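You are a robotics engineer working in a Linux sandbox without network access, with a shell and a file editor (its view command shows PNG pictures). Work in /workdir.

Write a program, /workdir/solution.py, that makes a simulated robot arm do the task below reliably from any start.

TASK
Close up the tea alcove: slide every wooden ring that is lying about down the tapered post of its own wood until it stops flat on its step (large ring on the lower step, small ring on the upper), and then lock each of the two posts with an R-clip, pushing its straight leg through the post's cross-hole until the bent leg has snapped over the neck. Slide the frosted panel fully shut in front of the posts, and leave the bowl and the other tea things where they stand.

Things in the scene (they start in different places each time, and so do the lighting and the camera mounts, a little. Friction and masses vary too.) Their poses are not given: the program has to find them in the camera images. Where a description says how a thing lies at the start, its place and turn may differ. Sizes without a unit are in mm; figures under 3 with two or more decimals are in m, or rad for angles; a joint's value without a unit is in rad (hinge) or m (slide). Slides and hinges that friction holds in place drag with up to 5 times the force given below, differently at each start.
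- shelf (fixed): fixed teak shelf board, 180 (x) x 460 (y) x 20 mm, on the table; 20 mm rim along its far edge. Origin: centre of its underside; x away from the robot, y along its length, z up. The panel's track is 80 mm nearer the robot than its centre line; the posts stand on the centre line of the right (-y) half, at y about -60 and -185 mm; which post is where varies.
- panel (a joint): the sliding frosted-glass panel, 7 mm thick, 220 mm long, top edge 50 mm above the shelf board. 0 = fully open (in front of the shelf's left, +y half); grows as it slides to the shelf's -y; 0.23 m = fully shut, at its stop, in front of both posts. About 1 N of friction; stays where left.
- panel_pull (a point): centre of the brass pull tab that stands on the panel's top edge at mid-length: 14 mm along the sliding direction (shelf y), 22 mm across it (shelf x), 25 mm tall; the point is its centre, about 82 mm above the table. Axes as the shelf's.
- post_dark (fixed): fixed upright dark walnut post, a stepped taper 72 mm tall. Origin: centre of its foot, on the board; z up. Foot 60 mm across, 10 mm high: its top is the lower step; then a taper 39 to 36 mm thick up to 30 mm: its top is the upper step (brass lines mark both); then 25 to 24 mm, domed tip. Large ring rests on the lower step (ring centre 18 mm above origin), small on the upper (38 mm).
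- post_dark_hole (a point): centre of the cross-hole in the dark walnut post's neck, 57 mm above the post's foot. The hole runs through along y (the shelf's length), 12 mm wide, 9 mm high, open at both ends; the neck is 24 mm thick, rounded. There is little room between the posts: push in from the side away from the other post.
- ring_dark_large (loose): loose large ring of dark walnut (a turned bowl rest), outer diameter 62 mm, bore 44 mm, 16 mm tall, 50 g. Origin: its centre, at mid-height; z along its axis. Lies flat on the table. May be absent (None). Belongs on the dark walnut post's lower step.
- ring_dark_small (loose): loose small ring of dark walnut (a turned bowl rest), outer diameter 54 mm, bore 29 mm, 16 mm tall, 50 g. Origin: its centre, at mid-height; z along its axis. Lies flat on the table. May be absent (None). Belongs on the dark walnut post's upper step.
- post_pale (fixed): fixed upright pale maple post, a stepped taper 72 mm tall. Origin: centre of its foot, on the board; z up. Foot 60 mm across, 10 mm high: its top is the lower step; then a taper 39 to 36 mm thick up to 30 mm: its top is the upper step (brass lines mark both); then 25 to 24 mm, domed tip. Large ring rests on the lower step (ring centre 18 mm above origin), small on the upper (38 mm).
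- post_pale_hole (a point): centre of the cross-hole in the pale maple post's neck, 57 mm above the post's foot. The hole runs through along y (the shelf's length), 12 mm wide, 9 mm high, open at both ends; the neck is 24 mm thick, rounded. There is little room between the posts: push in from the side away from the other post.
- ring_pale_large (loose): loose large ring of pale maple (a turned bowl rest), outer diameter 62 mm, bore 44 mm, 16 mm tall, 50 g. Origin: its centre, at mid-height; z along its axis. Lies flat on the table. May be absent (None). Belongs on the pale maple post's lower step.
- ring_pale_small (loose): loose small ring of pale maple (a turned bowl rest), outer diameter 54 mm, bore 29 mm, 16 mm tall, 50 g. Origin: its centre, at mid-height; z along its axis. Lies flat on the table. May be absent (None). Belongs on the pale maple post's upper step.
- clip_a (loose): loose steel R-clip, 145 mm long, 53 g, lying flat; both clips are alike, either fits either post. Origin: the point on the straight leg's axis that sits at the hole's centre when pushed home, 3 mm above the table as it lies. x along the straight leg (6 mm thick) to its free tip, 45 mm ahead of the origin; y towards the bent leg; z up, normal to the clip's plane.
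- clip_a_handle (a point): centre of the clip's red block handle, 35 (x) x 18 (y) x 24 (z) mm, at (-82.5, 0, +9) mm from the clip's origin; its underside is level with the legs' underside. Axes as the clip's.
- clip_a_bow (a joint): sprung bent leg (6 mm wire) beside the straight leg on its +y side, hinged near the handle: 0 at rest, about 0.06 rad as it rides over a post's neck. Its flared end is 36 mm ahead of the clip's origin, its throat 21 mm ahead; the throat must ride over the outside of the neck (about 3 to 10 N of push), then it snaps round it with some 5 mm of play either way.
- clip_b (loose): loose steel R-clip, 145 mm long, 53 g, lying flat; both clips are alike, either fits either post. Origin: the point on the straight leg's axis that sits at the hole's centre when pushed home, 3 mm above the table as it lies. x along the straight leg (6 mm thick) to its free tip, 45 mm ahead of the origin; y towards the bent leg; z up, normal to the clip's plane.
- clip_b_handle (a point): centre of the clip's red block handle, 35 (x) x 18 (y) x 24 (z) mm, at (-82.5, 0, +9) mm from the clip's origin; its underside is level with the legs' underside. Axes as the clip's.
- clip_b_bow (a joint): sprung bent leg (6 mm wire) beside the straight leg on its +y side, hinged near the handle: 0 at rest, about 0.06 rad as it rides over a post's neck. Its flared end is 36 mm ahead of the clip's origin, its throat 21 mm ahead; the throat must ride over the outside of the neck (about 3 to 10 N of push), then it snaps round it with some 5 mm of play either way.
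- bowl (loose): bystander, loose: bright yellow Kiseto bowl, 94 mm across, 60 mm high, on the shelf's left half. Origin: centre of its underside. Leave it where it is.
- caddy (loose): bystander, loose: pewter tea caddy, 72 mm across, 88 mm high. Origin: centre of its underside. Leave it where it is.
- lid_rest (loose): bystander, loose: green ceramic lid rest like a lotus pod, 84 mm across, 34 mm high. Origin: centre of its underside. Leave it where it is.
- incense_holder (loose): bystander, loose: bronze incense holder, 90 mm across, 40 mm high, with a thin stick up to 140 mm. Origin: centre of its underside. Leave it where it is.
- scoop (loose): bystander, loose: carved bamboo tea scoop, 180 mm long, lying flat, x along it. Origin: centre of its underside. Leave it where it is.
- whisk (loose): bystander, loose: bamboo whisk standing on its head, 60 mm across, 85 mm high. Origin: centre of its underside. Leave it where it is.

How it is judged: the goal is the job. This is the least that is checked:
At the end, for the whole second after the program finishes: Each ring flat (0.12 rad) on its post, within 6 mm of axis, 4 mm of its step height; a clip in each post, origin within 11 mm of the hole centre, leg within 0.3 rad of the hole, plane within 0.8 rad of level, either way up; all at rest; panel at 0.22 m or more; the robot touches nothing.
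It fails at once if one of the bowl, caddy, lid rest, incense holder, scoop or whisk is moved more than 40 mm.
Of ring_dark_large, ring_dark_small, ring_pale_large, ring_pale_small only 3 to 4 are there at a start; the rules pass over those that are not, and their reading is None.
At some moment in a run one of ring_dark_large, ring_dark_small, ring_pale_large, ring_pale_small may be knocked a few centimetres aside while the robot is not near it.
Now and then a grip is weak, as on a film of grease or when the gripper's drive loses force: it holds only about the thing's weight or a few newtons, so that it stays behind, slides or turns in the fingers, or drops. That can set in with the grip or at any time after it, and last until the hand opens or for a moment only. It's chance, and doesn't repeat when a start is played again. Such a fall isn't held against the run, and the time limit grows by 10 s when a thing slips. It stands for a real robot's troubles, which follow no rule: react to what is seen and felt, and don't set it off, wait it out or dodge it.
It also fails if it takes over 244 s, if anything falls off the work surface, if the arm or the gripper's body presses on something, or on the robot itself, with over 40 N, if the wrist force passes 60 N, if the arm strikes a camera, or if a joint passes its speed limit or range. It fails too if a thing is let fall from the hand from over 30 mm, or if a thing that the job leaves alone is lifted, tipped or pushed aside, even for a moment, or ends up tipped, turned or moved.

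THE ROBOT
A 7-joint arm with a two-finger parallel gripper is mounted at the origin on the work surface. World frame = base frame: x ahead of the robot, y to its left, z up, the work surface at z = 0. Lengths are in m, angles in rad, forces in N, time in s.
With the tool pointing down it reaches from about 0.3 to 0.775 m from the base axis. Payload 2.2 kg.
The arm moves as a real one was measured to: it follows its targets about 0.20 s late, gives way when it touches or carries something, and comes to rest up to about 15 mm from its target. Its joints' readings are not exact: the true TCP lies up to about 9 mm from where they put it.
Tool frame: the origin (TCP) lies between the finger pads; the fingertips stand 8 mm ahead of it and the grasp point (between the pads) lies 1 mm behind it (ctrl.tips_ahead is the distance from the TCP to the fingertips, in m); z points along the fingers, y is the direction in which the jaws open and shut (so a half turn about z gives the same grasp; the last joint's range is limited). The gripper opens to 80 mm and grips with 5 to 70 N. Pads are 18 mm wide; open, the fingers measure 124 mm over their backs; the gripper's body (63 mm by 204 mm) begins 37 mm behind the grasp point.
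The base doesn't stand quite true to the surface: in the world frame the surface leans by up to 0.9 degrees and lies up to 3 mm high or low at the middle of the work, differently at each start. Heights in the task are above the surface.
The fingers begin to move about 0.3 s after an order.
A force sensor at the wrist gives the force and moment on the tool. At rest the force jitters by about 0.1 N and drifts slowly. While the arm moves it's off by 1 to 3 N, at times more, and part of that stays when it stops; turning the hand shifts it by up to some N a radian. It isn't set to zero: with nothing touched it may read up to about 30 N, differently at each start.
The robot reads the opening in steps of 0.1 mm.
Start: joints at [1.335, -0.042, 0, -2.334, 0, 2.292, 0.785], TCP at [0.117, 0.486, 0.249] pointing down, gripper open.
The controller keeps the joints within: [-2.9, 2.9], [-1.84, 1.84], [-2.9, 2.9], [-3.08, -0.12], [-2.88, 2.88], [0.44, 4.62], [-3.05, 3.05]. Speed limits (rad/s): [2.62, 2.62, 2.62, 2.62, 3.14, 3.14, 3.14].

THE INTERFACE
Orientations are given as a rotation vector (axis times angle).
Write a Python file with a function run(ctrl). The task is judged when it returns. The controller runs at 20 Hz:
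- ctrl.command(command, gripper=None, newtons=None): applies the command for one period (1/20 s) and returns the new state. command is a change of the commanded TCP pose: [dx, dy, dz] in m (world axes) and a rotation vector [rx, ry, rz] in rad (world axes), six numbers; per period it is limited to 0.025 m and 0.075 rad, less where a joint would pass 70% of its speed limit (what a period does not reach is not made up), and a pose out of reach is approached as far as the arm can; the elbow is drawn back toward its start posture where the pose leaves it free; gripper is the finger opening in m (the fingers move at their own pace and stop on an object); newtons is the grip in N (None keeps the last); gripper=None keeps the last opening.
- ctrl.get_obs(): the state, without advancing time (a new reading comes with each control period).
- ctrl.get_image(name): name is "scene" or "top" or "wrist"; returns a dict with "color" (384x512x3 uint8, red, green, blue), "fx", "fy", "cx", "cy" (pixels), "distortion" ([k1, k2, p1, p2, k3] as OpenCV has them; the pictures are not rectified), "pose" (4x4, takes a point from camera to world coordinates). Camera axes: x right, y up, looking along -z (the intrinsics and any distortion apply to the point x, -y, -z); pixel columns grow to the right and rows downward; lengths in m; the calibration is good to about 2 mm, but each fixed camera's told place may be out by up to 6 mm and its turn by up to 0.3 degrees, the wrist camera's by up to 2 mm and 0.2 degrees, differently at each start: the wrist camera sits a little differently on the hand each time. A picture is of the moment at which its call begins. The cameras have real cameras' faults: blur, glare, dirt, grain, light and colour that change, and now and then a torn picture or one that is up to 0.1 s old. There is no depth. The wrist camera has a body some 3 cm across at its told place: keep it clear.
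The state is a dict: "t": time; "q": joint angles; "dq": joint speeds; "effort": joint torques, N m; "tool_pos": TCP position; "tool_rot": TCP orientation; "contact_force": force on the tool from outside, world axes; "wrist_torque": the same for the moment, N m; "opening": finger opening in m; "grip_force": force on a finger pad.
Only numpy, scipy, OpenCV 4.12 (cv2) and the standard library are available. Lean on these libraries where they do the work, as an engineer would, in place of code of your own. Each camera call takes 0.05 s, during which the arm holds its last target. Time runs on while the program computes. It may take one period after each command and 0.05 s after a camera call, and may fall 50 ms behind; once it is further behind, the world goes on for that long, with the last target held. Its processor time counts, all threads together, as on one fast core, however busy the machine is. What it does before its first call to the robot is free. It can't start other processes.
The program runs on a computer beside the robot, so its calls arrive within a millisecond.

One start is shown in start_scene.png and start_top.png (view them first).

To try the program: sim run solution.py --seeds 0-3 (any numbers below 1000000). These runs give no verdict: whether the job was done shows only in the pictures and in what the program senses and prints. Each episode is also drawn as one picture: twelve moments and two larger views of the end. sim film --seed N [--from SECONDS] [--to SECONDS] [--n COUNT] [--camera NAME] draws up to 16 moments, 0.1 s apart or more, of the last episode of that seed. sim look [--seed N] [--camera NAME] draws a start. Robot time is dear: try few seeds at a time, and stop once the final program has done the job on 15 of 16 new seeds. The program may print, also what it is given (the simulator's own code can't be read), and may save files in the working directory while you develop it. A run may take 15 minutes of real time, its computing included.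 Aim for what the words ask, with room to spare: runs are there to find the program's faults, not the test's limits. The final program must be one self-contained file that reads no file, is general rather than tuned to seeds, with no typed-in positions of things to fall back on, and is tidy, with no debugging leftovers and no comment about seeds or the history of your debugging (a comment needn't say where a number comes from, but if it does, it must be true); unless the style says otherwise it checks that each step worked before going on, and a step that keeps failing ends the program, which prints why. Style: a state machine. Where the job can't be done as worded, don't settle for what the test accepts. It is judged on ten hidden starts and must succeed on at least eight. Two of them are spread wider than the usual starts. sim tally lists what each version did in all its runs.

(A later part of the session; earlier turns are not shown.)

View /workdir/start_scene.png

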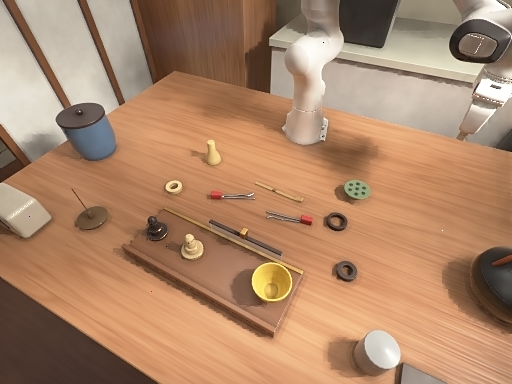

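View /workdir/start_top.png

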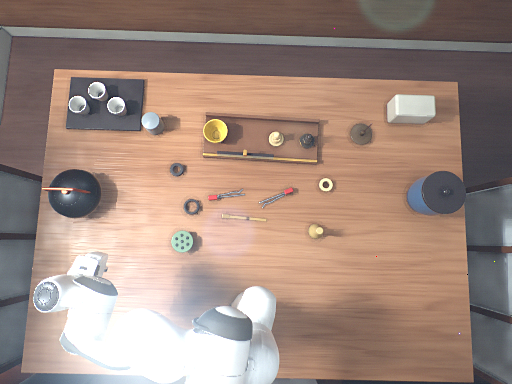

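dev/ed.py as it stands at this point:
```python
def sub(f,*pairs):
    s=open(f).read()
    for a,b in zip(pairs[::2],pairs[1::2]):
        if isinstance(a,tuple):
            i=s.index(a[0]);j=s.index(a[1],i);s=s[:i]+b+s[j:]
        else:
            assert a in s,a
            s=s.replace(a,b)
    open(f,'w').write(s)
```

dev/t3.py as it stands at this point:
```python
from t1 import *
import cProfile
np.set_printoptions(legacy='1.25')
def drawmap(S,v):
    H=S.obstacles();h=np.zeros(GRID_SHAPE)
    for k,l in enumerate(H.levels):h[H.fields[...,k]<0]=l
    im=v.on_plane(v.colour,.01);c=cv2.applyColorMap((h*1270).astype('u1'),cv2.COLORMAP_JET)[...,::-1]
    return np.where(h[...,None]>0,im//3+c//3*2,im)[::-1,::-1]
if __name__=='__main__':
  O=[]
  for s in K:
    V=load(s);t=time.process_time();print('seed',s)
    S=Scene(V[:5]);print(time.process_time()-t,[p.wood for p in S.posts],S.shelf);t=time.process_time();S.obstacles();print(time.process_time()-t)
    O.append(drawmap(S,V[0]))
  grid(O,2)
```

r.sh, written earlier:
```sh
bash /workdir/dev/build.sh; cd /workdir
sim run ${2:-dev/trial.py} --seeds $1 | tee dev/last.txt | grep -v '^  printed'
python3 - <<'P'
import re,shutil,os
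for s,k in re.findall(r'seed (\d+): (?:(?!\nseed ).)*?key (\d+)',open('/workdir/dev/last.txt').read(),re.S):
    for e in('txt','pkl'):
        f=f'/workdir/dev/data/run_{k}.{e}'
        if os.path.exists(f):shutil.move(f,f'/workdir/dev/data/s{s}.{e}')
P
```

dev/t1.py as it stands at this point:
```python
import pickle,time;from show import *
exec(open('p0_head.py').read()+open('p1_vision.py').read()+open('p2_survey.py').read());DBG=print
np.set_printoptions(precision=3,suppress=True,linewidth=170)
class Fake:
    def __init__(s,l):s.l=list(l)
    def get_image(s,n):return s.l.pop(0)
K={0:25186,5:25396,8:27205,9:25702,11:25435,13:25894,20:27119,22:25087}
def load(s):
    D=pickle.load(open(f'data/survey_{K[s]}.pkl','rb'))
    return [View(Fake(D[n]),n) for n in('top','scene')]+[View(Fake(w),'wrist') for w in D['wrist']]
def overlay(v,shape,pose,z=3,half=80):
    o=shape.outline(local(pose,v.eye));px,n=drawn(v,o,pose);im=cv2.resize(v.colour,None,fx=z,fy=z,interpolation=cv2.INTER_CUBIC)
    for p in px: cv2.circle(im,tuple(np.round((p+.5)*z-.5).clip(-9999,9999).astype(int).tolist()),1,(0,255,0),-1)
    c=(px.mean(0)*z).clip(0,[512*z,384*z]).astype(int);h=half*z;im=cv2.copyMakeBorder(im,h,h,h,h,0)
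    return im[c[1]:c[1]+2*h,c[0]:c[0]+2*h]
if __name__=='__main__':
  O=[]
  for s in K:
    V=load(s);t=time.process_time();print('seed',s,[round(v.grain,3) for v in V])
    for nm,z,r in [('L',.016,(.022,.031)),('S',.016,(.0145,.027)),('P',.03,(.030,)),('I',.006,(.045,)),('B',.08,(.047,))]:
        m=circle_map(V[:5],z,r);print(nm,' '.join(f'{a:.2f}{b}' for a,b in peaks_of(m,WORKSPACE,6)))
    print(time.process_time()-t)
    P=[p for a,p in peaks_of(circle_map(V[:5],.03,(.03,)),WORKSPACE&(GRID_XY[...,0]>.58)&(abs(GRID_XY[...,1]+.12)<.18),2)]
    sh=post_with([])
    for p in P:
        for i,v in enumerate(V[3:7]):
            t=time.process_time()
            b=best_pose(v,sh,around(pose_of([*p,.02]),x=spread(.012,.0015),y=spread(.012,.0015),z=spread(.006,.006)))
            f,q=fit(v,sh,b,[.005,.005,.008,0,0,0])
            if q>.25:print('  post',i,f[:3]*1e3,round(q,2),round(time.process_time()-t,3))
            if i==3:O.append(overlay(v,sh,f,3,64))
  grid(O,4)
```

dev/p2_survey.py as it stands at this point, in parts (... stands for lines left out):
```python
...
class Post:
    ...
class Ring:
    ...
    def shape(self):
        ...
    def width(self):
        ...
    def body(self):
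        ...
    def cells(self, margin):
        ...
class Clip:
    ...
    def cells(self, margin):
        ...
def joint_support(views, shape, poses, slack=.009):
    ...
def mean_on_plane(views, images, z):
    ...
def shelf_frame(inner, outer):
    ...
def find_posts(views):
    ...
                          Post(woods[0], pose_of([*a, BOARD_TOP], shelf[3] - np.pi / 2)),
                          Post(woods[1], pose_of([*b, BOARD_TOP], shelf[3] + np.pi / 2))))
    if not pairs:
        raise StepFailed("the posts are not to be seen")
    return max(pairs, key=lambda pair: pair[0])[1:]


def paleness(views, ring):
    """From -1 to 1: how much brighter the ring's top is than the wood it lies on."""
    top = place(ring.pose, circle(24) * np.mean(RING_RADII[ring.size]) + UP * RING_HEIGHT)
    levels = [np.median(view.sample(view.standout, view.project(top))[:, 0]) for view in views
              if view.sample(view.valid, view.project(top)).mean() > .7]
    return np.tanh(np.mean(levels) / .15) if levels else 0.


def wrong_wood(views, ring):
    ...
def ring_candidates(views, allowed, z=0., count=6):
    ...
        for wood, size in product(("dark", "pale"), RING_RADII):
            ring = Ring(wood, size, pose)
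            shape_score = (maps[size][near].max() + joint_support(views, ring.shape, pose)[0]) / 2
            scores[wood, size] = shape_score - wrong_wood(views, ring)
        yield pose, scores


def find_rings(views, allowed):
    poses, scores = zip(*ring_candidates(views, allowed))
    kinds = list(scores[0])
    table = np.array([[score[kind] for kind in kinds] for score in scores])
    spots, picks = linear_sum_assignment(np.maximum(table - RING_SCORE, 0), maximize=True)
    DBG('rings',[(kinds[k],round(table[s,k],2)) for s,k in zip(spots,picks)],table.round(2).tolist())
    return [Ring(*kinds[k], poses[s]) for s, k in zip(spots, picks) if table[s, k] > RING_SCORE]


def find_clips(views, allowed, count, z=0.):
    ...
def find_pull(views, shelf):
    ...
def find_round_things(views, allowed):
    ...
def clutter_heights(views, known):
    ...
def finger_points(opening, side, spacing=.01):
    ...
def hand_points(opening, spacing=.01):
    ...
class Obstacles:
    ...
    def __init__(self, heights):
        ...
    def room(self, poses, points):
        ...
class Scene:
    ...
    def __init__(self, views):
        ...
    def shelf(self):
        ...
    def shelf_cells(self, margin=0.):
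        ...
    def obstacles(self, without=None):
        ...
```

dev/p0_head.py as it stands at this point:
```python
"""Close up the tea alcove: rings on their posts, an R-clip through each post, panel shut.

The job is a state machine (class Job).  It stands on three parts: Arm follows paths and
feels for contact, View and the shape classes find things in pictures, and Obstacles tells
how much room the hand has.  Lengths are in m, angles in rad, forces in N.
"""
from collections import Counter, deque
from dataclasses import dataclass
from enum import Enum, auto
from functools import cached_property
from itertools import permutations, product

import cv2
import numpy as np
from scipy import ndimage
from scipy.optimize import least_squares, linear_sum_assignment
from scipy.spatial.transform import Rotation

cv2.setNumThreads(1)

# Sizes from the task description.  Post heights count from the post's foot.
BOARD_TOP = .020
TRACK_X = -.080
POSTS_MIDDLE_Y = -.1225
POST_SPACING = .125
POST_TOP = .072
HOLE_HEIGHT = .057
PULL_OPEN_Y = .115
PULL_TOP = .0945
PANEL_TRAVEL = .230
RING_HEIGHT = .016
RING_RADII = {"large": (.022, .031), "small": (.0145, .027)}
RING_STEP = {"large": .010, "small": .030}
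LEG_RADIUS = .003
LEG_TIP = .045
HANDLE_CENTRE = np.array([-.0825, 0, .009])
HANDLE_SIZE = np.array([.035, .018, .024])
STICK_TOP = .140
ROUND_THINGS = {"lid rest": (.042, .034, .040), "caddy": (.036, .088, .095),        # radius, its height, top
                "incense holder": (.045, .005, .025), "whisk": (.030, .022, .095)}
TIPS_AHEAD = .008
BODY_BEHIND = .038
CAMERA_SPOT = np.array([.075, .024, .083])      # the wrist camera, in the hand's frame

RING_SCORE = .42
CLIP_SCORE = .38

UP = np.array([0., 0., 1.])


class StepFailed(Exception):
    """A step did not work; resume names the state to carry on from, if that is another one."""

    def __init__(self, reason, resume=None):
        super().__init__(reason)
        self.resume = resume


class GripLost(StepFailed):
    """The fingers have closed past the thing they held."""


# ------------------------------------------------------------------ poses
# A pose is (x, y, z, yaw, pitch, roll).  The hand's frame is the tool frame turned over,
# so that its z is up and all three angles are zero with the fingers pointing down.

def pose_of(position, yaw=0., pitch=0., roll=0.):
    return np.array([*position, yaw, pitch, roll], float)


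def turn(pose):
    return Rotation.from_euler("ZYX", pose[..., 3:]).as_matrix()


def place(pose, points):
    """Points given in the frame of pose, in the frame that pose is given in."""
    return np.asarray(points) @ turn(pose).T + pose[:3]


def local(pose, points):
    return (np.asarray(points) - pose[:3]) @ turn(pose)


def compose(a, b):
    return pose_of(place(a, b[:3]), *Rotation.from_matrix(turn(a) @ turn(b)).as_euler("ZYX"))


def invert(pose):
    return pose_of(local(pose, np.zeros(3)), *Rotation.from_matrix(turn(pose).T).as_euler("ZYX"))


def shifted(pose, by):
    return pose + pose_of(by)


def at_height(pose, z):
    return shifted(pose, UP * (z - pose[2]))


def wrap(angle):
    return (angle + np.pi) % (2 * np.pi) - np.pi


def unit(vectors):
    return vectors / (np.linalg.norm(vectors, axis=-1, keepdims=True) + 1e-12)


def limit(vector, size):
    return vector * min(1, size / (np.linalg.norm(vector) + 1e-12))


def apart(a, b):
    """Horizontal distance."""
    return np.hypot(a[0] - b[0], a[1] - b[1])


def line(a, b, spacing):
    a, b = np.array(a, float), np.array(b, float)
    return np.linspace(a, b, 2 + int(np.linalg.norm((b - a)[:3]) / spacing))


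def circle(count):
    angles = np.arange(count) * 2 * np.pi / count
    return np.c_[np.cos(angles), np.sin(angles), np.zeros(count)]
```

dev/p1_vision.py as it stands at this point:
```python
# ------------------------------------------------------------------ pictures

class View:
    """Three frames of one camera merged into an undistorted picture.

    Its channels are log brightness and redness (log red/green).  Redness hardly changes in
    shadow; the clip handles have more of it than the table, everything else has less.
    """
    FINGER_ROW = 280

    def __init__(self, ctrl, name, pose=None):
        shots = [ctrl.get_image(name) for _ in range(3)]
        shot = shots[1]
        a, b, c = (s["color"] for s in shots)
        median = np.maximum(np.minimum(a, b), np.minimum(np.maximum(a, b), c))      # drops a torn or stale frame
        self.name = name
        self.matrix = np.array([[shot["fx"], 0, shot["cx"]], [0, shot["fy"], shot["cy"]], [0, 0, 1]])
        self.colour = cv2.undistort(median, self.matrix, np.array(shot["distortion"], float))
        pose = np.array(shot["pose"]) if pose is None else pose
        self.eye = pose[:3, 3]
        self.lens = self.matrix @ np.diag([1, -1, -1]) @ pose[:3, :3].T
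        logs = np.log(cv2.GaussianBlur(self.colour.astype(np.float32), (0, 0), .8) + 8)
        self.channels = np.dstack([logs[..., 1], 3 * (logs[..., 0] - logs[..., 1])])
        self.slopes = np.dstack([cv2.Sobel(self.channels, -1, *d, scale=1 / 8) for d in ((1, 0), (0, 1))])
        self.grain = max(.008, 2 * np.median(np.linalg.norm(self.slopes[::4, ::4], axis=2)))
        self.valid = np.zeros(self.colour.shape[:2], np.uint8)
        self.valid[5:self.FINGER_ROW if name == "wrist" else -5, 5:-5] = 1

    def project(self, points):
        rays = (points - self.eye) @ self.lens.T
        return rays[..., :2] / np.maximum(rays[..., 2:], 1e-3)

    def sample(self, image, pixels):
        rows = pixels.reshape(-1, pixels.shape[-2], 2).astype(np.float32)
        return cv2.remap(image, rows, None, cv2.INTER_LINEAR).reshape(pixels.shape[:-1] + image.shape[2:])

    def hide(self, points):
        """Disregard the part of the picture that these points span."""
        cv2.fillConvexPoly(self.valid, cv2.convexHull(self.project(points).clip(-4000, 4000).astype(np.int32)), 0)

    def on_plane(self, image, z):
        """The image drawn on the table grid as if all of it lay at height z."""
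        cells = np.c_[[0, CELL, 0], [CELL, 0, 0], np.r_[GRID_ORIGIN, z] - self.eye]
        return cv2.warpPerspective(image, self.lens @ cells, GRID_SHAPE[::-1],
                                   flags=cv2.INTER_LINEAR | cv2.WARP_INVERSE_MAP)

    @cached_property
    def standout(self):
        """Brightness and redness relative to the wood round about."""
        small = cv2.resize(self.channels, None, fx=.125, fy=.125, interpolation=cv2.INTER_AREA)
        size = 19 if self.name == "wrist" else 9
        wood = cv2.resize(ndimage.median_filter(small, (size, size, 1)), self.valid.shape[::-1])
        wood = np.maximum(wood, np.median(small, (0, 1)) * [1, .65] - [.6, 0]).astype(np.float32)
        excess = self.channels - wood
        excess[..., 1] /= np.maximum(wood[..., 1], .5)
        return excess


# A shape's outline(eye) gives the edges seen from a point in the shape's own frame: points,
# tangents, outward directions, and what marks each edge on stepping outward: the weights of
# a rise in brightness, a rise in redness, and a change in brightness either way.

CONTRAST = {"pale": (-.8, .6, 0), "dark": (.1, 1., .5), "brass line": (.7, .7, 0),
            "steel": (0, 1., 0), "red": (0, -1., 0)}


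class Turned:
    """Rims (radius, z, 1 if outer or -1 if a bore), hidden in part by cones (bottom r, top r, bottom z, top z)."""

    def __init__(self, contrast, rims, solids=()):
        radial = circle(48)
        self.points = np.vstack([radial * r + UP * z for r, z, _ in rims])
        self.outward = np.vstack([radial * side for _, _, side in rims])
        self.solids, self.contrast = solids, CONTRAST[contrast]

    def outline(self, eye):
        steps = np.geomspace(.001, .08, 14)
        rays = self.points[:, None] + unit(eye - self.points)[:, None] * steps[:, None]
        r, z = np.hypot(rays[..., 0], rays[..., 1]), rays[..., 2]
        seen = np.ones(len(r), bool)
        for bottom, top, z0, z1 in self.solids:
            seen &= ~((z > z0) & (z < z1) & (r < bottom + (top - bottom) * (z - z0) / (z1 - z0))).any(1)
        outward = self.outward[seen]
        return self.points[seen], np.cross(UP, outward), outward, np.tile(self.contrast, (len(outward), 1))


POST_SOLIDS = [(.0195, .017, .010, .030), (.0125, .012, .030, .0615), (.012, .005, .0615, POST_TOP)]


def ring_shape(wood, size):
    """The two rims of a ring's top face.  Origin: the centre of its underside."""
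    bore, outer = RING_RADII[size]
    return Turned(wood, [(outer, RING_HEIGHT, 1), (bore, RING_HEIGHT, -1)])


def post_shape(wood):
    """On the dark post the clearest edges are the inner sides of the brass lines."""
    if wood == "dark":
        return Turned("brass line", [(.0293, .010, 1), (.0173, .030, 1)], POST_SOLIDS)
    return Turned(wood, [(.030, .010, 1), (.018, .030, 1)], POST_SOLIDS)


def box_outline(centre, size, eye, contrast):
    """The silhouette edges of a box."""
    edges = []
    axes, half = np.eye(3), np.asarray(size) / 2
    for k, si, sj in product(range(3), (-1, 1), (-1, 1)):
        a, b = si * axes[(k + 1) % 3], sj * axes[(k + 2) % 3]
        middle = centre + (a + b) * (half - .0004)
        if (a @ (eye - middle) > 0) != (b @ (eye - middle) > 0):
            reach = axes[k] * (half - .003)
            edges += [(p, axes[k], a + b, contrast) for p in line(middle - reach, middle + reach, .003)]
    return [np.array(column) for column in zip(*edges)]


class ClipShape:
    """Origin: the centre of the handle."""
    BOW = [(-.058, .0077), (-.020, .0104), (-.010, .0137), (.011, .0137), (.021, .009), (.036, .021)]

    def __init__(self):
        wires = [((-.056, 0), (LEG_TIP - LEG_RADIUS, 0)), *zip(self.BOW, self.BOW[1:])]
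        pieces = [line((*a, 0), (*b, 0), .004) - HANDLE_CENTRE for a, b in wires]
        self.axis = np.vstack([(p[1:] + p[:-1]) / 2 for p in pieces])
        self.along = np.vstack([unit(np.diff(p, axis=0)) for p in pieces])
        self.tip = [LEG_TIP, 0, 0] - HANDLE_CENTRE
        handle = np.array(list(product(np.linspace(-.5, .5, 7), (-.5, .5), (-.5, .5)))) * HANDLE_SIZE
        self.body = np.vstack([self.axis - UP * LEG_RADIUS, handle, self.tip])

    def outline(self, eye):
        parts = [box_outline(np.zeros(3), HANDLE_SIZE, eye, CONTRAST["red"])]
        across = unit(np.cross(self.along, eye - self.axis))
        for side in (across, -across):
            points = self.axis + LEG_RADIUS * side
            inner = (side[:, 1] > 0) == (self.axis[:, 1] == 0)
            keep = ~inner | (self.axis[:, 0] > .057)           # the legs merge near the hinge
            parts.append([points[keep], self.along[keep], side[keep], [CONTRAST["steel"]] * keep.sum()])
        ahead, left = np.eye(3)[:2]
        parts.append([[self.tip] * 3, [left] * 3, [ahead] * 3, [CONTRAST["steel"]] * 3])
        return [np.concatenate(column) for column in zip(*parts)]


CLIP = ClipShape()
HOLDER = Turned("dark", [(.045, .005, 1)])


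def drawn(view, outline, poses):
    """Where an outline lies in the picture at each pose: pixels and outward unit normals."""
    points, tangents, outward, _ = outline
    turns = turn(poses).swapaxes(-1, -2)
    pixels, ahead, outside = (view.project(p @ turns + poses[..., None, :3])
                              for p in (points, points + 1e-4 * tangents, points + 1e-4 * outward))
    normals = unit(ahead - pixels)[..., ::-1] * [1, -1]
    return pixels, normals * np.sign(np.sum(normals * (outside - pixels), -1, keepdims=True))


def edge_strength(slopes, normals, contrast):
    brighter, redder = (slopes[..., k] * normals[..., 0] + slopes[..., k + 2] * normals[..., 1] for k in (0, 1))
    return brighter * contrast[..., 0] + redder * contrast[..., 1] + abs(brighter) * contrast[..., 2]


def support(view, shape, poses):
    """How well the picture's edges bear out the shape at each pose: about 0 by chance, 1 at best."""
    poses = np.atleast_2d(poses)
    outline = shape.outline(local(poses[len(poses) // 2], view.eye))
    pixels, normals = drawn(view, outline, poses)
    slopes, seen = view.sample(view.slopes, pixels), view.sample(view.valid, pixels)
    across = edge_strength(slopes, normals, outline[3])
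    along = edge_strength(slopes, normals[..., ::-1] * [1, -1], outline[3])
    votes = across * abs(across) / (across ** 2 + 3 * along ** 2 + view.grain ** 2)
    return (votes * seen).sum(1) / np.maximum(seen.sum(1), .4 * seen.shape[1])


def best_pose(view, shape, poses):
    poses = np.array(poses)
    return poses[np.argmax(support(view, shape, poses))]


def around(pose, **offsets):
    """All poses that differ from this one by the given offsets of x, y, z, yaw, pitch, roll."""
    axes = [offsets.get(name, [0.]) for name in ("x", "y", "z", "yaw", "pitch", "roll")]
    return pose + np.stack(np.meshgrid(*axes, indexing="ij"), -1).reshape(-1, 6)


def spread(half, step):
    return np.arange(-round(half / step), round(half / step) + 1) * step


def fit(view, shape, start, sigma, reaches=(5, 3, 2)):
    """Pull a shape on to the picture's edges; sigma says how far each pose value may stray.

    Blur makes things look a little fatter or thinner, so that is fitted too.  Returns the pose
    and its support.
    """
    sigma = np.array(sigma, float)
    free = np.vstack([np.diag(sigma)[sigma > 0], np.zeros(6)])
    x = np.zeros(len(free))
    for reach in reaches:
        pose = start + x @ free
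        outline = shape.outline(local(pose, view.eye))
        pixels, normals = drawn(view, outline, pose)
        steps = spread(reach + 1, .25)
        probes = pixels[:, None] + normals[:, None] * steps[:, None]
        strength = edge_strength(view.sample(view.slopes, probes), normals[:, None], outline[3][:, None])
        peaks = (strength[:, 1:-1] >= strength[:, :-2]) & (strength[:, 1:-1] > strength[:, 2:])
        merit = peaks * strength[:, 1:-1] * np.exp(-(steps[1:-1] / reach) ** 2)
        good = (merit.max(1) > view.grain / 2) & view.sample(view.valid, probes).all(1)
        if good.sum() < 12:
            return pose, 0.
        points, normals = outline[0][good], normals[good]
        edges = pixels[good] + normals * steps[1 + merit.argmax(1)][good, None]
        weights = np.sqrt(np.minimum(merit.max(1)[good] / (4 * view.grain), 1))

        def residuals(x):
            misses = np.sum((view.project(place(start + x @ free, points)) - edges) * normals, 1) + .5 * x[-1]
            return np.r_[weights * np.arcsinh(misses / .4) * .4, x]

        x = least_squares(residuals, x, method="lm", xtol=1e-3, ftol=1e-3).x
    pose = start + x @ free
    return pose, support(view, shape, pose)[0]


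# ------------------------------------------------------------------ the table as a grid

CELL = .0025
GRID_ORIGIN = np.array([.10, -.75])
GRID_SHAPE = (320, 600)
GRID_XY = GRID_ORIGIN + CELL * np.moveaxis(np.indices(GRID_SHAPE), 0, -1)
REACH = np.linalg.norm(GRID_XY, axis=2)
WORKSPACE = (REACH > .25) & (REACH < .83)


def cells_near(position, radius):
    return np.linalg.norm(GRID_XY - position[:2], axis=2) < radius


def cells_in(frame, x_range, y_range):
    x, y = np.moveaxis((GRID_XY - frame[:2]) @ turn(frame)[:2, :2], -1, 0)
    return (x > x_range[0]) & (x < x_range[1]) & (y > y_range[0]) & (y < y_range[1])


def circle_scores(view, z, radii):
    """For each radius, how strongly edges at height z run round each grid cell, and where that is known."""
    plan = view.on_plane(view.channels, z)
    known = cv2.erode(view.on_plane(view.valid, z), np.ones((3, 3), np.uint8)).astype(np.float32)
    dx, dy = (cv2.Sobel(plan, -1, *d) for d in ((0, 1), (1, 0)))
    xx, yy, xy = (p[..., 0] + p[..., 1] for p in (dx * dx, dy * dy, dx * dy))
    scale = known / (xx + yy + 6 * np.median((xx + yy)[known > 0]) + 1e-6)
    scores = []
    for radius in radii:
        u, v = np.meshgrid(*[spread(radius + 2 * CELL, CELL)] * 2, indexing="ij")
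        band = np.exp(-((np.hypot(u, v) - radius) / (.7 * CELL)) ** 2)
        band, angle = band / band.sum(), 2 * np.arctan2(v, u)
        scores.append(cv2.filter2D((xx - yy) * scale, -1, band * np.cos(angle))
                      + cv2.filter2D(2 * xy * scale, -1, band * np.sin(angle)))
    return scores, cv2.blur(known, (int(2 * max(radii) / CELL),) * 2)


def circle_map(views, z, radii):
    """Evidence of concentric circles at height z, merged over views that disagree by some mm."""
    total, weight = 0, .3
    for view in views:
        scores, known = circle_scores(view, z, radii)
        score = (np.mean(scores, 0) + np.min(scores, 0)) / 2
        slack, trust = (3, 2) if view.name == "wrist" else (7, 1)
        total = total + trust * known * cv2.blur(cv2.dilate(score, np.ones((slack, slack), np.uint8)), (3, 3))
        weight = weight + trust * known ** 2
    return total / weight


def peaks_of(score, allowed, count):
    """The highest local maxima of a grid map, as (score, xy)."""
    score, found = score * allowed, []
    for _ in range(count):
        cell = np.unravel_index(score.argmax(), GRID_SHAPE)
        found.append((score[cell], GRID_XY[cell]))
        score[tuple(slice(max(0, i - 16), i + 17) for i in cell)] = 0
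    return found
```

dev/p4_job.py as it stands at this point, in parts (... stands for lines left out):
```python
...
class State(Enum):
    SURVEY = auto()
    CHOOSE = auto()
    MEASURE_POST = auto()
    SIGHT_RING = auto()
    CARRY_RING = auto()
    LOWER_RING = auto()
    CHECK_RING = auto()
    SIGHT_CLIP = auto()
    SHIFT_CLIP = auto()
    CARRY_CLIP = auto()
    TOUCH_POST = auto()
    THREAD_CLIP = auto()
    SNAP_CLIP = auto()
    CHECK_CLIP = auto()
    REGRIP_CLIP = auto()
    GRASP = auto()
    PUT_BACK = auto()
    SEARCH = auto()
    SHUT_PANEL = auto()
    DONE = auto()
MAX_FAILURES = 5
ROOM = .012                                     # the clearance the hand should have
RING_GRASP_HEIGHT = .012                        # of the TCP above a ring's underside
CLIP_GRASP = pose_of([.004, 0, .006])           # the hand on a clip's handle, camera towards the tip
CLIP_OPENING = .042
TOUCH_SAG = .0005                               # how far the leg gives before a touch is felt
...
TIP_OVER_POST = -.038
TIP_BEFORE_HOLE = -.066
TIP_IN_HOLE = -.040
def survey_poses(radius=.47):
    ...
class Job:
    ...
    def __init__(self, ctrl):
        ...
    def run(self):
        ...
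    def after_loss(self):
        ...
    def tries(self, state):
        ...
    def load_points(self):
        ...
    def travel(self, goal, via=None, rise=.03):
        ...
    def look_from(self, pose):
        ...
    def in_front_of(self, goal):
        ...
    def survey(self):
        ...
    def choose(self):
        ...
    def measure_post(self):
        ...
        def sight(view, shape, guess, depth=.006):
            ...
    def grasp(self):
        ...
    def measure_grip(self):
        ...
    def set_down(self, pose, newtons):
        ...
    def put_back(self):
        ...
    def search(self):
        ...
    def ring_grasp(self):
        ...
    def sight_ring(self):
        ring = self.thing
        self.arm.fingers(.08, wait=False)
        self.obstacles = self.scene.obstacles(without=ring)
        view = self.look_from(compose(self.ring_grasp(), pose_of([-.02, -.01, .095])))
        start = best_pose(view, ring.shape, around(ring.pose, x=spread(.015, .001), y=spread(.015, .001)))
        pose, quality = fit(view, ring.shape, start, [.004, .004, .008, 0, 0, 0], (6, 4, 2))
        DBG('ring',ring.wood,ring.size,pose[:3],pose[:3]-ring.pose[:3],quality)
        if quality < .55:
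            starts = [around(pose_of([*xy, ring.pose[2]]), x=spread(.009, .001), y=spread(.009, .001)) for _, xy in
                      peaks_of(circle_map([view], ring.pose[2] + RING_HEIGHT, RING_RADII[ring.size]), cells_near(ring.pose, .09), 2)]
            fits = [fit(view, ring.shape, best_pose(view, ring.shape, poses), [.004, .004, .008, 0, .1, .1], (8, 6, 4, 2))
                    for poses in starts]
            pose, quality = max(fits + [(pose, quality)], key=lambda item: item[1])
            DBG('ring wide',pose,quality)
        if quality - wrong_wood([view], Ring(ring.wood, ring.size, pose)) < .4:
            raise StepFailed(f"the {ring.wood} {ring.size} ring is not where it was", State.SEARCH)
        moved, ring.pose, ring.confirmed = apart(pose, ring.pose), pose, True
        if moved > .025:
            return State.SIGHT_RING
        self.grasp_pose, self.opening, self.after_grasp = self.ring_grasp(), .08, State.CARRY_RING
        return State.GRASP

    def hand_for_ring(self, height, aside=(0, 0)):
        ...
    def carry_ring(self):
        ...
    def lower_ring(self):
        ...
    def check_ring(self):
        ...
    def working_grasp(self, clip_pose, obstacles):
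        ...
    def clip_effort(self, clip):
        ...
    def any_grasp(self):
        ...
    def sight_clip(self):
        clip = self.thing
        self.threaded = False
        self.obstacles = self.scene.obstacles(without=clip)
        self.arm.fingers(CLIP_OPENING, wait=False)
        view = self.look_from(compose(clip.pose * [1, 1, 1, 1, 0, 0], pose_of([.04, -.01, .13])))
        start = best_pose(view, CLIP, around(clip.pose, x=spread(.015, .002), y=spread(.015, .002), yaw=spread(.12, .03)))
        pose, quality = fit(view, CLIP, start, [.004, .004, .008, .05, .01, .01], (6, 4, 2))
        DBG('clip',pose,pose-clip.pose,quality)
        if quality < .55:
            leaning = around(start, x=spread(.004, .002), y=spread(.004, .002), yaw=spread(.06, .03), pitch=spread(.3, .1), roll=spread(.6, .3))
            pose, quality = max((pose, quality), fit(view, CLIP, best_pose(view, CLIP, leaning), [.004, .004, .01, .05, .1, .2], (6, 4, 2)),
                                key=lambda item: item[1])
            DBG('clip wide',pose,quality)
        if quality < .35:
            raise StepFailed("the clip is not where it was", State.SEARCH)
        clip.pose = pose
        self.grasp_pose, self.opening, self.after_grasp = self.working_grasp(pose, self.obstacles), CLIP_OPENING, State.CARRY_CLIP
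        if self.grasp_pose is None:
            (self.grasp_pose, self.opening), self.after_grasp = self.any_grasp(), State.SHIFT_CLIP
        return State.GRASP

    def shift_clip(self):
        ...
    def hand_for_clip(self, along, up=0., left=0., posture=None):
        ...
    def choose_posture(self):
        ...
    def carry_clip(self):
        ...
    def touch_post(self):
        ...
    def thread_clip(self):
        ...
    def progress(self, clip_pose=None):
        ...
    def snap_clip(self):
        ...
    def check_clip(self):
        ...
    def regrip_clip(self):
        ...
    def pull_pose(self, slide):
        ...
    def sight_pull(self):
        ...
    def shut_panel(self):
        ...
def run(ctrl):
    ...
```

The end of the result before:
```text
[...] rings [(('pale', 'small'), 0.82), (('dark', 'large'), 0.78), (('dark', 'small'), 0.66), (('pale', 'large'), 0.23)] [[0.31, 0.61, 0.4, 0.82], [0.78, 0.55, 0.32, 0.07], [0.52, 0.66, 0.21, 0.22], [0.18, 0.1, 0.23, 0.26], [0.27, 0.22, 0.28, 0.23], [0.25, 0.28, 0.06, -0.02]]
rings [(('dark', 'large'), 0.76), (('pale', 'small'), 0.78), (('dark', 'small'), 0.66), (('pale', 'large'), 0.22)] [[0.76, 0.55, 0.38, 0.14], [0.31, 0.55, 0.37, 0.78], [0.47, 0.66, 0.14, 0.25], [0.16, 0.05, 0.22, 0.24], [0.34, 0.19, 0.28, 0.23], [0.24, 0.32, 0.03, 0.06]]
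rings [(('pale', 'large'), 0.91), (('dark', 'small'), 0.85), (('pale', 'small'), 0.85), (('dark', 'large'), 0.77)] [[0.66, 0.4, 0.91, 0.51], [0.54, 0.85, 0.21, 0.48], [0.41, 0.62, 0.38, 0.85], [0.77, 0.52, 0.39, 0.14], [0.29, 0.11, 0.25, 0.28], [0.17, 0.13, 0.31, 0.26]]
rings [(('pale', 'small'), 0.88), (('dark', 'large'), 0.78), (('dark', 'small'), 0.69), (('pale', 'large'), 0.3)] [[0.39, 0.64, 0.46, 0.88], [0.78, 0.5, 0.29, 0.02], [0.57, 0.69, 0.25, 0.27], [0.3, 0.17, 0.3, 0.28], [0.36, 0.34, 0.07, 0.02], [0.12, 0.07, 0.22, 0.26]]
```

```bash
cd /workdir/dev; python3 - <<'E'
from ed import sub
sub('p2_survey.py',('def paleness','def find_rings'),'''def paleness(views, size, pose):
    """From -1 to 1: how much brighter a ring's top is than the wood it lies on."""
    levels, weights = [0], [1e-6]
    for view in views:
        if view.sample(view.valid, view.project(pose[None, :3])).all():
            spot = best_pose(view, ring_shape("dark", size), around(pose, x=spread(.012, .002), y=spread(.012, .002)))
            top = place(spot, circle(24) * np.mean(RING_RADII[size]) + UP * RING_HEIGHT)
            levels.append(np.tanh(np.median(view.sample(view.standout, view.project(top))[:, 0]) / .15))
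            weights.append(2 if view.name == "wrist" else 1)
    return np.average(levels, weights=weights)


def wrong_wood(wood, pale):
    """What to take off a ring's score for not looking like this wood."""
    return .4 * max(0, pale if wood == "dark" else -pale)


def ring_candidates(views, allowed, z=0., count=6):
    """Ring-like spots on a surface at height z, each with a score for every wood and size."""
    maps = {size: circle_map(views, z + RING_HEIGHT, radii) for size, radii in RING_RADII.items()}
    for _, xy in peaks_of(np.maximum(*maps.values()), allowed, count):
        pose, near = pose_of([*xy, z]), cells_near(xy, .005)
        scores = {(wood, size): (maps[size][near].max() + joint_support(views, ring_shape(wood, size), pose)[0]) / 2
                  for wood, size in product(("dark", "pale"), RING_RADII)}
        pale = paleness(views, max(scores, key=scores.get)[1], pose)
        yield pose, {kind: score - wrong_wood(kind[0], pale) for kind, score in scores.items()}


''')
sub('p0_head.py','RING_SCORE = .42','RING_SCORE = .48')
sub('p1_vision.py','REACH < .83','REACH < .80')
sub('p4_job.py','''        if quality < .55:
            starts''','''        if quality < .7:
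            starts''',"quality - wrong_wood([view], Ring(ring.wood, ring.size, pose)) < .4","quality - wrong_wood(ring.wood, paleness([view], ring.size, pose)) < .5")
E
python3 t3.py | grep -E "rings|dark'," | cut -c1-330;  time bash r.sh 20,13,0,5; cat > v.sh <<'E'
for s in $@; do echo == $s; tail -n +9 /workdir/dev/data/s$s.txt | grep -v -E "^STATE|^room|^grasped|^clips"; done
E
bash v.sh 20 13 0 5
```

```text
rings [(('pale', 'small'), 0.72), (('pale', 'large'), 0.77), (('dark', 'small'), 0.7), (('dark', 'large'), -0.0)] [[0.09, 0.37, 0.41, 0.72], [0.42, 0.16, 0.77, 0.42], [0.41, 0.7, -0.02, 0.23], [-0.0, -0.04, 0.26, 0.26], [-0.02, -0.03, 0.28, 0.24], [0.2, 0.27, -0.03, 0.03]]
rings [(('pale', 'large'), 0.83), (('pale', 'small'), 0.81), (('dark', 'small'), 0.75), (('dark', 'large'), 0.41)] [[0.44, 0.2, 0.83, 0.44], [0.08, 0.41, 0.37, 0.81], [0.51, 0.75, 0.04, 0.15], [0.41, 0.46, 0.09, 0.13], [0.04, -0.03, 0.28, 0.3], [0.2, 0.13, 0.31, 0.24]]
1.9411997860000003 ['dark', 'pale'] [ 0.697  0.087  0.    -0.04   0.     0.   ]
rings [(('pale', 'large'), 0.89), (('pale', 'small'), 0.89), (('dark', 'large'), 0.81), (('dark', 'small'), 0.11)] [[0.5, 0.21, 0.89, 0.49], [0.13, 0.49, 0.38, 0.89], [0.81, 0.56, 0.23, -0.02], [0.16, 0.11, 0.32, 0.26], [0.0, 0.0, 0.24, 0.27], [0.32, 0.35, -0.03, -0.01]]
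rings [(('pale', 'large'), 0.67), (('pale', 'small'), 0.77), (('dark', 'small'), 0.7), (('dark', 'large'), 0.66)] [[0.34, 0.12, 0.67, 0.34], [0.12, 0.44, 0.37, 0.77], [0.49, 0.7, 0.0, 0.2], [0.66, 0.52, 0.13, -0.08], [0.08, 0.07, 0.22, 0.22], [0.26, 0.31, -0.15, -0.1]]
rings [(('pale', 'small'), 0.82), (('dark', 'large'), 0.78), (('dark', 'small'), 0.66), (('pale', 'large'), 0.23)] [[0.13, 0.5, 0.4, 0.82], [0.78, 0.55, 0.16, -0.08], [0.52, 0.66, 0.06, 0.08], [0.04, 0.05, 0.23, 0.26], [0.21, 0.19, 0.28, 0.23], [0.25, 0.28, -0.15, -0.14]]
rings [(('dark', 'large'), 0.76), (('pale', 'small'), 0.78), (('dark', 'small'), 0.66), (('pale', 'large'), 0.22)] [[0.76, 0.55, 0.23, -0.0], [0.05, 0.38, 0.37, 0.78], [0.47, 0.66, -0.02, 0.1], [0.01, -0.01, 0.22, 0.24], [0.18, 0.14, 0.28, 0.23], [0.24, 0.32, -0.15, -0.08]]
1.924421539999999 ['dark', 'pale'] [ 0.661  0.025  0.    -0.06   0.     0.   ]
rings [(('pale', 'large'), 0.91), (('dark', 'small'), 0.85), (('pale', 'small'), 0.85), (('dark', 'large'), 0.77)] [[0.51, 0.2, 0.91, 0.51], [0.54, 0.85, 0.06, 0.33], [0.1, 0.45, 0.38, 0.85], [0.77, 0.52, 0.24, -0.0], [0.07, 0.03, 0.25, 0.28], [0.12, 0.07, 0.31, 0.26]]
2.0613589620000017 ['dark', 'pale'] [ 0.646 -0.105  0.    -0.02   0.     0.   ]
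rings [(('pale', 'small'), 0.88), (('dark', 'large'), 0.78), (('dark', 'small'), 0.69), (('pale', 'large'), 0.28)] [[0.17, 0.49, 0.46, 0.88], [0.78, 0.5, 0.14, -0.12], [0.57, 0.69, 0.1, 0.12], [0.1, -0.0, 0.28, 0.26], [0.36, 0.34, 0.02, -0.03], [-0.02, -0.02, 0.22, 0.26]]
1.9639154460000015 ['dark', 'pale'] [0.704 0.029 0.    0.02  0.    0.   ]
seed 20: ran (79.85 s, 2.35 s of it while the program computed)
  peaks (forces smoothed over 0.04 s; joint_speed as a share of its limit): {'wrist_N': 17.69, 'joint_speed': 0.62}
    key 27119
    59.2 s, LOWER_RING: the ring caught on the post
    64.3 s, LOWER_RING: the ring caught on the post
    69.0 s, LOWER_RING: the ring caught on the post
    73.8 s, LOWER_RING: the ring caught on the post
    78.5 s, LOWER_RING: the ring caught on the post
    Giving up: LOWER_RING keeps failing (the ring caught on the post).
seed 13: ran (123.77 s, 3.22 s of it while the program computed)
  peaks (forces smoothed over 0.04 s; joint_speed as a share of its limit): {'wrist_N': 14.75, 'joint_speed': 0.53}
    key 25894
    Done after 122.4 s: rings seated, posts locked, panel shut.
seed 0: ran (116.94 s, 3.54 s of it while the program computed)
  peaks (forces smoothed over 0.04 s; joint_speed as a share of its limit): {'wrist_N': 15.55, 'joint_speed': 0.57}
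    key 25186
    76.4 s, CHECK_CLIP: the clip is 27 mm short of home
    80.2 s, REGRIP_CLIP: it slipped out of the fingers
    Done after 115.6 s: rings seated, posts locked, panel shut.
seed 5: ran (133.34 s, 3.44 s of it while the program computed)
  peaks (forces smoothed over 0.04 s; joint_speed as a share of its limit): {'wrist_N': 15.5, 'joint_speed': 0.56}
    key 25396
    77.5 s, CHECK_CLIP: the clip is 28 mm short of home
    81.7 s, REGRIP_CLIP: the fingers missed the handle
    Done after 132.0 s: rings seated, posts locked, panel shut.
seed 0 drawn, picture: /workdir/pics/film_45_0.png
seed 5 drawn, picture: /workdir/pics/film_45_5.png
seed 13 drawn, picture: /workdir/pics/film_45_13.png
seed 20 drawn, picture: /workdir/pics/film_45_20.png
4 run
== 20
holder 0.5245 0.6121 [-0.0029 -0.1343] [-0.0025 -0.13  ]
post pale [ 0.6414 -0.2842  0.0285] [-0.0011  0.0058  0.0085] 0.6953
ring pale large [ 0.4264 -0.1678  0.0022] [-0.0011  0.0022  0.0022] 0.9396
higher True 0.0045 0.004
grip [ 0.0034  0.0008 -0.0142  0.      0.0005 -0.0021] 0.7605
lowered False 0.0007 [ 0.0008 -0.0001]
seated 0.898 0.9039 [ 0.0004  0.0001  0.002   0.     -0.0203 -0.0033]
ring pale small [ 0.4155  0.3534 -0.003 ] [-0.0045  0.0009 -0.003 ] 0.9528
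higher True 0.0053 0.004
grip [-0.0004  0.0007 -0.0144  0.     -0.0216 -0.0013] 0.7146
lowered True 0.0002 [0.0003 0.0005]
seated 0.6465 0.479 [-0.0006  0.0054  0.0092  0.     -0.0042 -0.1563]
post dark [ 0.6444 -0.17    0.0238] [-0.0031 -0.005   0.0038] 0.3584
ring dark large [ 0.4952  0.475  -0.0017] [-0.0048  0.     -0.0017] 0.9025
higher True 0.0049 0.004
grip [-0.0001  0.0003 -0.0156  0.     -0.0225  0.0039] 0.8891
lowered True 0.0098 [-0.0013  0.0044]
!! 59.2 s, LOWER_RING: the ring caught on the post
grip [ 0.0005  0.0003 -0.0152  0.     -0.0305  0.0076] 0.8772
lowered True 0.0097 [-0.0011  0.0068]
!! 64.3 s, LOWER_RING: the ring caught on the post
grip [ 0.0008  0.0005 -0.0149  0.     -0.0346  0.011 ] 0.8762
lowered True 0.0098 [-0.0008  0.0008]
!! 69.0 s, LOWER_RING: the ring caught on the post
grip [ 0.0009  0.0006 -0.0148  0.     -0.0339  0.0142] 0.8864
lowered True 0.0101 [-0.0021  0.0044]
!! 73.8 s, LOWER_RING: the ring caught on the post
grip [ 0.0008  0.0005 -0.0149  0.     -0.0296  0.0164] 0.8879
lowered True 0.0091 [0.0006 0.0037]
!! 78.5 s, LOWER_RING: the ring caught on the post
!! Giving up: LOWER_RING keeps failing (the ring caught on the post).
== 13
post pale [ 0.6487 -0.16    0.0212] [-0.0038 -0.      0.0012] 0.5998
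ring pale small [ 0.554  -0.3763 -0.0013] [ 0.0015  0.0012 -0.0013] 0.9511
higher True 0.0039 0.004
grip [ 0.0033 -0.0005 -0.013   0.      0.0019 -0.0008] 0.8147
lowered True -0.0004 [0.0006 0.    ]
seated 0.7812 0.4058 [-0.0012  0.0055  0.0094  0.     -0.0182 -0.145 ]
post dark [ 0.6534 -0.0329  0.0235] [-0.0041  0.0046  0.0035] 0.7597
ring dark large [0.5973 0.366  0.0014] [-0.0052  0.001   0.0014] 0.8197
higher True 0.0042 0.004
grip [ 0.0021 -0.0002 -0.0126  0.      0.0099  0.0001] 0.8396
lowered False -0.0 [-0.0011 -0.0001]
seated 0.9059 0.9018 [ 0.0007 -0.004   0.0011  0.     -0.096   0.0675]
ring dark small [ 0.4345 -0.3557 -0.0029] [ 0.002   0.0043 -0.0029] 0.916
higher True 0.0058 0.004
grip [-0.0011 -0.0007 -0.0134  0.     -0.0114  0.0014] 0.8631
lowered True -0.0024 [-0.0004 -0.0005]
seated 0.8514 0.6799 [ 0.0055 -0.0058  0.0068  0.     -0.0086  0.1893]
clip [ 0.4992 -0.2423  0.0155  1.5563  0.0022  0.0063] [-0.0033  0.0002  0.0035 -0.0037  0.0022  0.0063] 0.9352
higher True -0.0004 0.01
posture (0.0, (0, 0, 0), 0.3199664324606277) (0.0, (0, 0, 0), 0.3199664324606277)
grip [-0.0025 -0.0003 -0.0061  0.0167  0.0057 -0.0003] 0.8262
grip [-0.0024 -0.0002 -0.0064  0.0143  0.0098 -0.0007] 0.8853
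posture (0.0, (0, 0, 0), 0.3199664324606277) (0.0, (0, 0, 0), 0.3199664324606277)
hole lift 0.0002
grip [-0.0027 -0.0005 -0.0067  0.016   0.0154 -0.0009] 0.9067
thread False 0 -0.0407 [ 0.0043 -0.0001  0.0554]
snap False 0.0003
check clip [0.0007 0.003  0.0003] [ 0.055  -0.2054 -0.3887] 0.7756
clip [ 0.5155  0.0201  0.0173 -1.6615  0.002   0.0019] [-0.002   0.0076  0.0053  0.0185  0.002   0.0019] 0.9281
any grasp 0.025 [-0.      0.      0.008   1.5708 -0.3    -0.    ]
higher True -0.0033 0.0039
shift [-0.02 -0.08  0.    0.    0.    0.  ]
clip [ 0.4941 -0.0601  0.0168 -1.6547  0.0023  0.0036] [-0.0013 -0.0002  0.0048  0.0069  0.0023  0.0036] 0.8992
higher True -0.0014 0.0101
posture (0.0, (0, 0, 0), 0.05626582697807826) (0.0, (0, 0, 0), 0.05626582697807826)
grip [-0.0072  0.0006 -0.0061  0.0001  0.0055  0.0007] 0.8795
grip [-0.0072  0.0005 -0.0065 -0.0011  0.0106  0.0008] 0.8701
posture (0.0, (0, 0, 0), 0.05931537067491601) (0.0, (0, 0, 0), 0.05931537067491601)
hole lift 0.006
grip [-0.0077  0.0002 -0.007   0.0042  0.0184  0.0012] 0.852
thread False 0 -0.0409 [ 0.0041 -0.0001  0.0607]
snap False 0.0003
check clip [-0.0015  0.0017  0.0008] [ 0.0847 -0.1689 -0.3953] 0.803
pull 0.047 0.3874
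panel True 0.2293
pull 0.231 0.4
!! Done after 122.4 s: rings seated, posts locked, panel shut.
== 0
holder 0.6157 0.8321 [ 0.0538 -0.2207] [ 0.045 -0.21 ]
post dark [ 0.6885 -0.155   0.0237] [-0.004   0.0025  0.0037] 0.6669
ring dark small [0.4689 0.3494 0.0041] [-0.0061 -0.0031  0.0041] 0.8695
higher True 0.0064 0.004
grip [-0.0007 -0.0006 -0.0149  0.     -0.0386 -0.0002] 0.7573
lowered True 0.0004 [ 0.0005 -0.0003]
seated 0.7094 0.3337 [-0.0018  0.0064  0.0102  0.      0.0309  0.1596]
post pale [ 0.6992 -0.0269  0.0286] [-0.0058  0.0031  0.0086] 0.5291
ring pale large [ 0.4938 -0.1774  0.0014] [-0.0012  0.0026  0.0014] 0.8603
higher True 0.0039 0.004
grip [-0.0012 -0.0005 -0.0134  0.      0.0144 -0.0016] 0.7545
lowered False 0.0001 [-0.0013  0.0005]
seated 0.8978 0.6102 [-0.0012 -0.007   0.0093  0.     -0.0869 -0.0953]
ring pale small [0.4821 0.4967 0.0083] [-0.0029 -0.0033  0.0083] 0.7229
higher True 0.005 0.004
grip [-0.0011 -0.0006 -0.0149  0.      0.0198  0.0015] 0.7438
lowered True -0.0025 [-0.0013  0.0001]
seated 0.7898 0.5624 [-0.0005 -0.0083  0.0084  0.     -0.0967 -0.0951]
clip [ 0.4911 -0.0005  0.0185 -1.2843  0.0008  0.0037] [ 0.0036 -0.003   0.0065 -0.0243  0.0008  0.0037] 0.8568
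higher True 0.0001 0.01
posture (0.0, (0, 0, 0), 0.3045581197191311) (0.0, (0, 0, 0), 0.3045581197191311)
grip [-0.0073 -0.0005 -0.0055 -0.0023 -0.001  -0.    ] 0.8182
grip [-0.0078 -0.0013 -0.0057  0.0069  0.0017  0.0001] 0.5867
grip far [-0.0066 -0.001  -0.004  -0.0028  0.0568  0.0001] 0.6189
posture (0.0, (0, 0, 0), 0.30455811971913116) (0.0, (0, 0, 0), 0.30455811971913116)
hole lift -0.0003
grip [-0.0074 -0.0003 -0.0058 -0.009   0.0046  0.0002] 0.7156
thread False 0 -0.0403 [ 0.0047 -0.0007  0.056 ]
snap False 0.0006
check clip [-0.027   0.0021 -0.0018] [-0.0138 -0.0756 -0.8539] 0.3294
!! 76.4 s, CHECK_CLIP: the clip is 27 mm short of home
grip [ 0.0055 -0.0017 -0.0061 -0.0275 -0.0007 -0.    ] 0.3264
grip far [ 0.0231 -0.0006 -0.0191  0.0005  0.3181  0.0003] 0.3339
!! 80.2 s, REGRIP_CLIP: it slipped out of the fingers
check clip [ 0.0006  0.0031 -0.0005] [ 0.0141 -0.1817 -0.4342] 0.6059
clip [ 0.5127  0.1582  0.0159  2.1635 -0.0008  0.002 ] [-0.0048  0.0032  0.0039  0.0035 -0.0008  0.002 ] 0.9115
higher True 0.0045 0.01
posture (0.0, (0, 0, 0), 0.03965187502526566) (0.0, (0, 0, 0), 0.03965187502526566)
grip [-0.001  -0.0001 -0.0061  0.0123  0.0079 -0.    ] 0.8817
grip [-0.0006 -0.0003 -0.0062  0.0153  0.0076 -0.0001] 0.764
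posture (0.0, (0, 0, 0), 0.03461588666168127) (0.0, (0, 0, 0), 0.03461588666168127)
hole lift 0.0009
grip [-0.0012 -0.0004 -0.0062  0.0167  0.0093 -0.0001] 0.8282
thread False 0 -0.04 [0.005  0.0001 0.0577]
snap False 0.0004
check clip [-0.004   0.0017 -0.0011] [ 0.0773 -0.1631 -0.4335] 0.6392
pull -0.001 0.3671
panel True 0.2299
pull 0.231 0.3119
!! Done after 115.6 s: rings seated, posts locked, panel shut.
== 5
post pale [ 0.6865 -0.0944  0.0199] [-0.0035  0.0031 -0.0001] 0.6621
ring pale large [0.553  0.3652 0.0034] [-0.0045  0.0002  0.0034] 0.9297
higher True 0.0062 0.004
grip [ 0.0077  0.0011 -0.0179  0.      0.0412 -0.0001] 0.6182
lowered False 0.0004 [-0.0014  0.0011]
seated 0.8835 0.8941 [ 0.0011 -0.0006  0.0018  0.     -0.0296  0.0082]
ring pale small [ 0.5508 -0.4072 -0.007 ] [ 0.0008  0.0003 -0.007 ] 0.928
higher True 0.0059 0.004
grip [ 0.0034 -0.0002 -0.0152  0.      0.0096 -0.0012] 0.7497
lowered True -0.0009 [ 0.0005 -0.0003]
seated 0.7398 0.4658 [-0.0002  0.0064  0.0094  0.     -0.0149 -0.2126]
post dark [0.6913 0.03   0.0224] [-0.0037  0.0025  0.0024] 0.7633
ring dark small [0.4475 0.269  0.0005] [-0.0075  0.0015  0.0005] 0.808
higher True 0.0072 0.004
grip [-0.0006 -0.     -0.0168  0.      0.0089  0.001 ] 0.8538
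lowered False -0.0021 [0.0001 0.0001]
seated 0.7544 0.4243 [ 0.0042 -0.0094  0.0073  0.     -0.071  -0.0486]
clip [ 0.5026 -0.1936  0.0096  1.4938  0.003   0.0061] [-0.0024  0.0114 -0.0024 -0.0062  0.003   0.0061] 0.9197
higher True 0.0036 0.0102
posture (0.0, (0, 0, 0), 0.42270680219947815) (0.0, (0, 0, 0), 0.42270680219947815)
grip [ 0.0004  0.0001 -0.0059  0.0062 -0.002  -0.0001] 0.6561
grip [-0.0016 -0.0005 -0.0063  0.0132  0.0037 -0.    ] 0.7139
posture (0.0, (0, 0, 0), 0.42270680219947815) (0.0, (0, 0, 0), 0.42270680219947815)
hole lift 0.0028
grip [-0.0017  0.0003 -0.0065  0.0031  0.0083 -0.0004] 0.8483
thread False 0 -0.0406 [ 0.0044 -0.0001  0.0587]
snap False 0.0002
check clip [-0.0283  0.0015 -0.0061] [-0.0158 -0.1531 -0.7838] 0.3683
!! 77.5 s, CHECK_CLIP: the clip is 28 mm short of home
!! 81.7 s, REGRIP_CLIP: the fingers missed the handle
check clip [ 0.0025  0.0024 -0.0025] [-0.0297 -0.076  -0.3876] 0.5995
clip [ 0.5098  0.1176  0.0121 -1.7082 -0.0008  0.0038] [-0.0027 -0.0049  0.0001 -0.0282 -0.0008  0.0038] 0.8899
any grasp 0.054 [ 0.      0.      0.008  -1.5708  0.      0.    ]
higher True 0.003 0.006
shift [-0.04  0.02  0.    0.    0.    0.  ]
clip [ 0.4742  0.1348  0.0134 -1.716   0.0004  0.0037] [ 0.0044 -0.0028  0.0014 -0.0077  0.0004  0.0037] 0.8683
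higher True 0.0034 0.0099
posture (0.0, (0, 0, 0), 0.16651043405278548) (0.0, (0, 0, 0), 0.16651043405278548)
grip [-0.0034 -0.0001 -0.0056 -0.0183  0.0049  0.0002] 0.6467
grip [-0.0033  0.0005 -0.0058 -0.024   0.0089  0.0001] 0.7594
posture (0.0, (0, 0, 0), 0.16541110362452258) (0.0, (0, 0, 0), 0.16541110362452258)
hole lift 0.0003
grip [-0.0039 -0.0008 -0.0059  0.001   0.0115  0.0002] 0.754
thread False 0 -0.0407 [0.0043 0.0016 0.0561]
snap False 0.0007
check clip [-0.002   0.0023 -0.0002] [ 0.0785 -0.1655 -0.4416] 0.6705
pull 0.013 0.4
panel True 0.2302
pull 0.231 0.4
!! Done after 132.0 s: rings seated, posts locked, panel shut.

real	3m34.713s
user	0m0.066s
sys	0m0.028s
```

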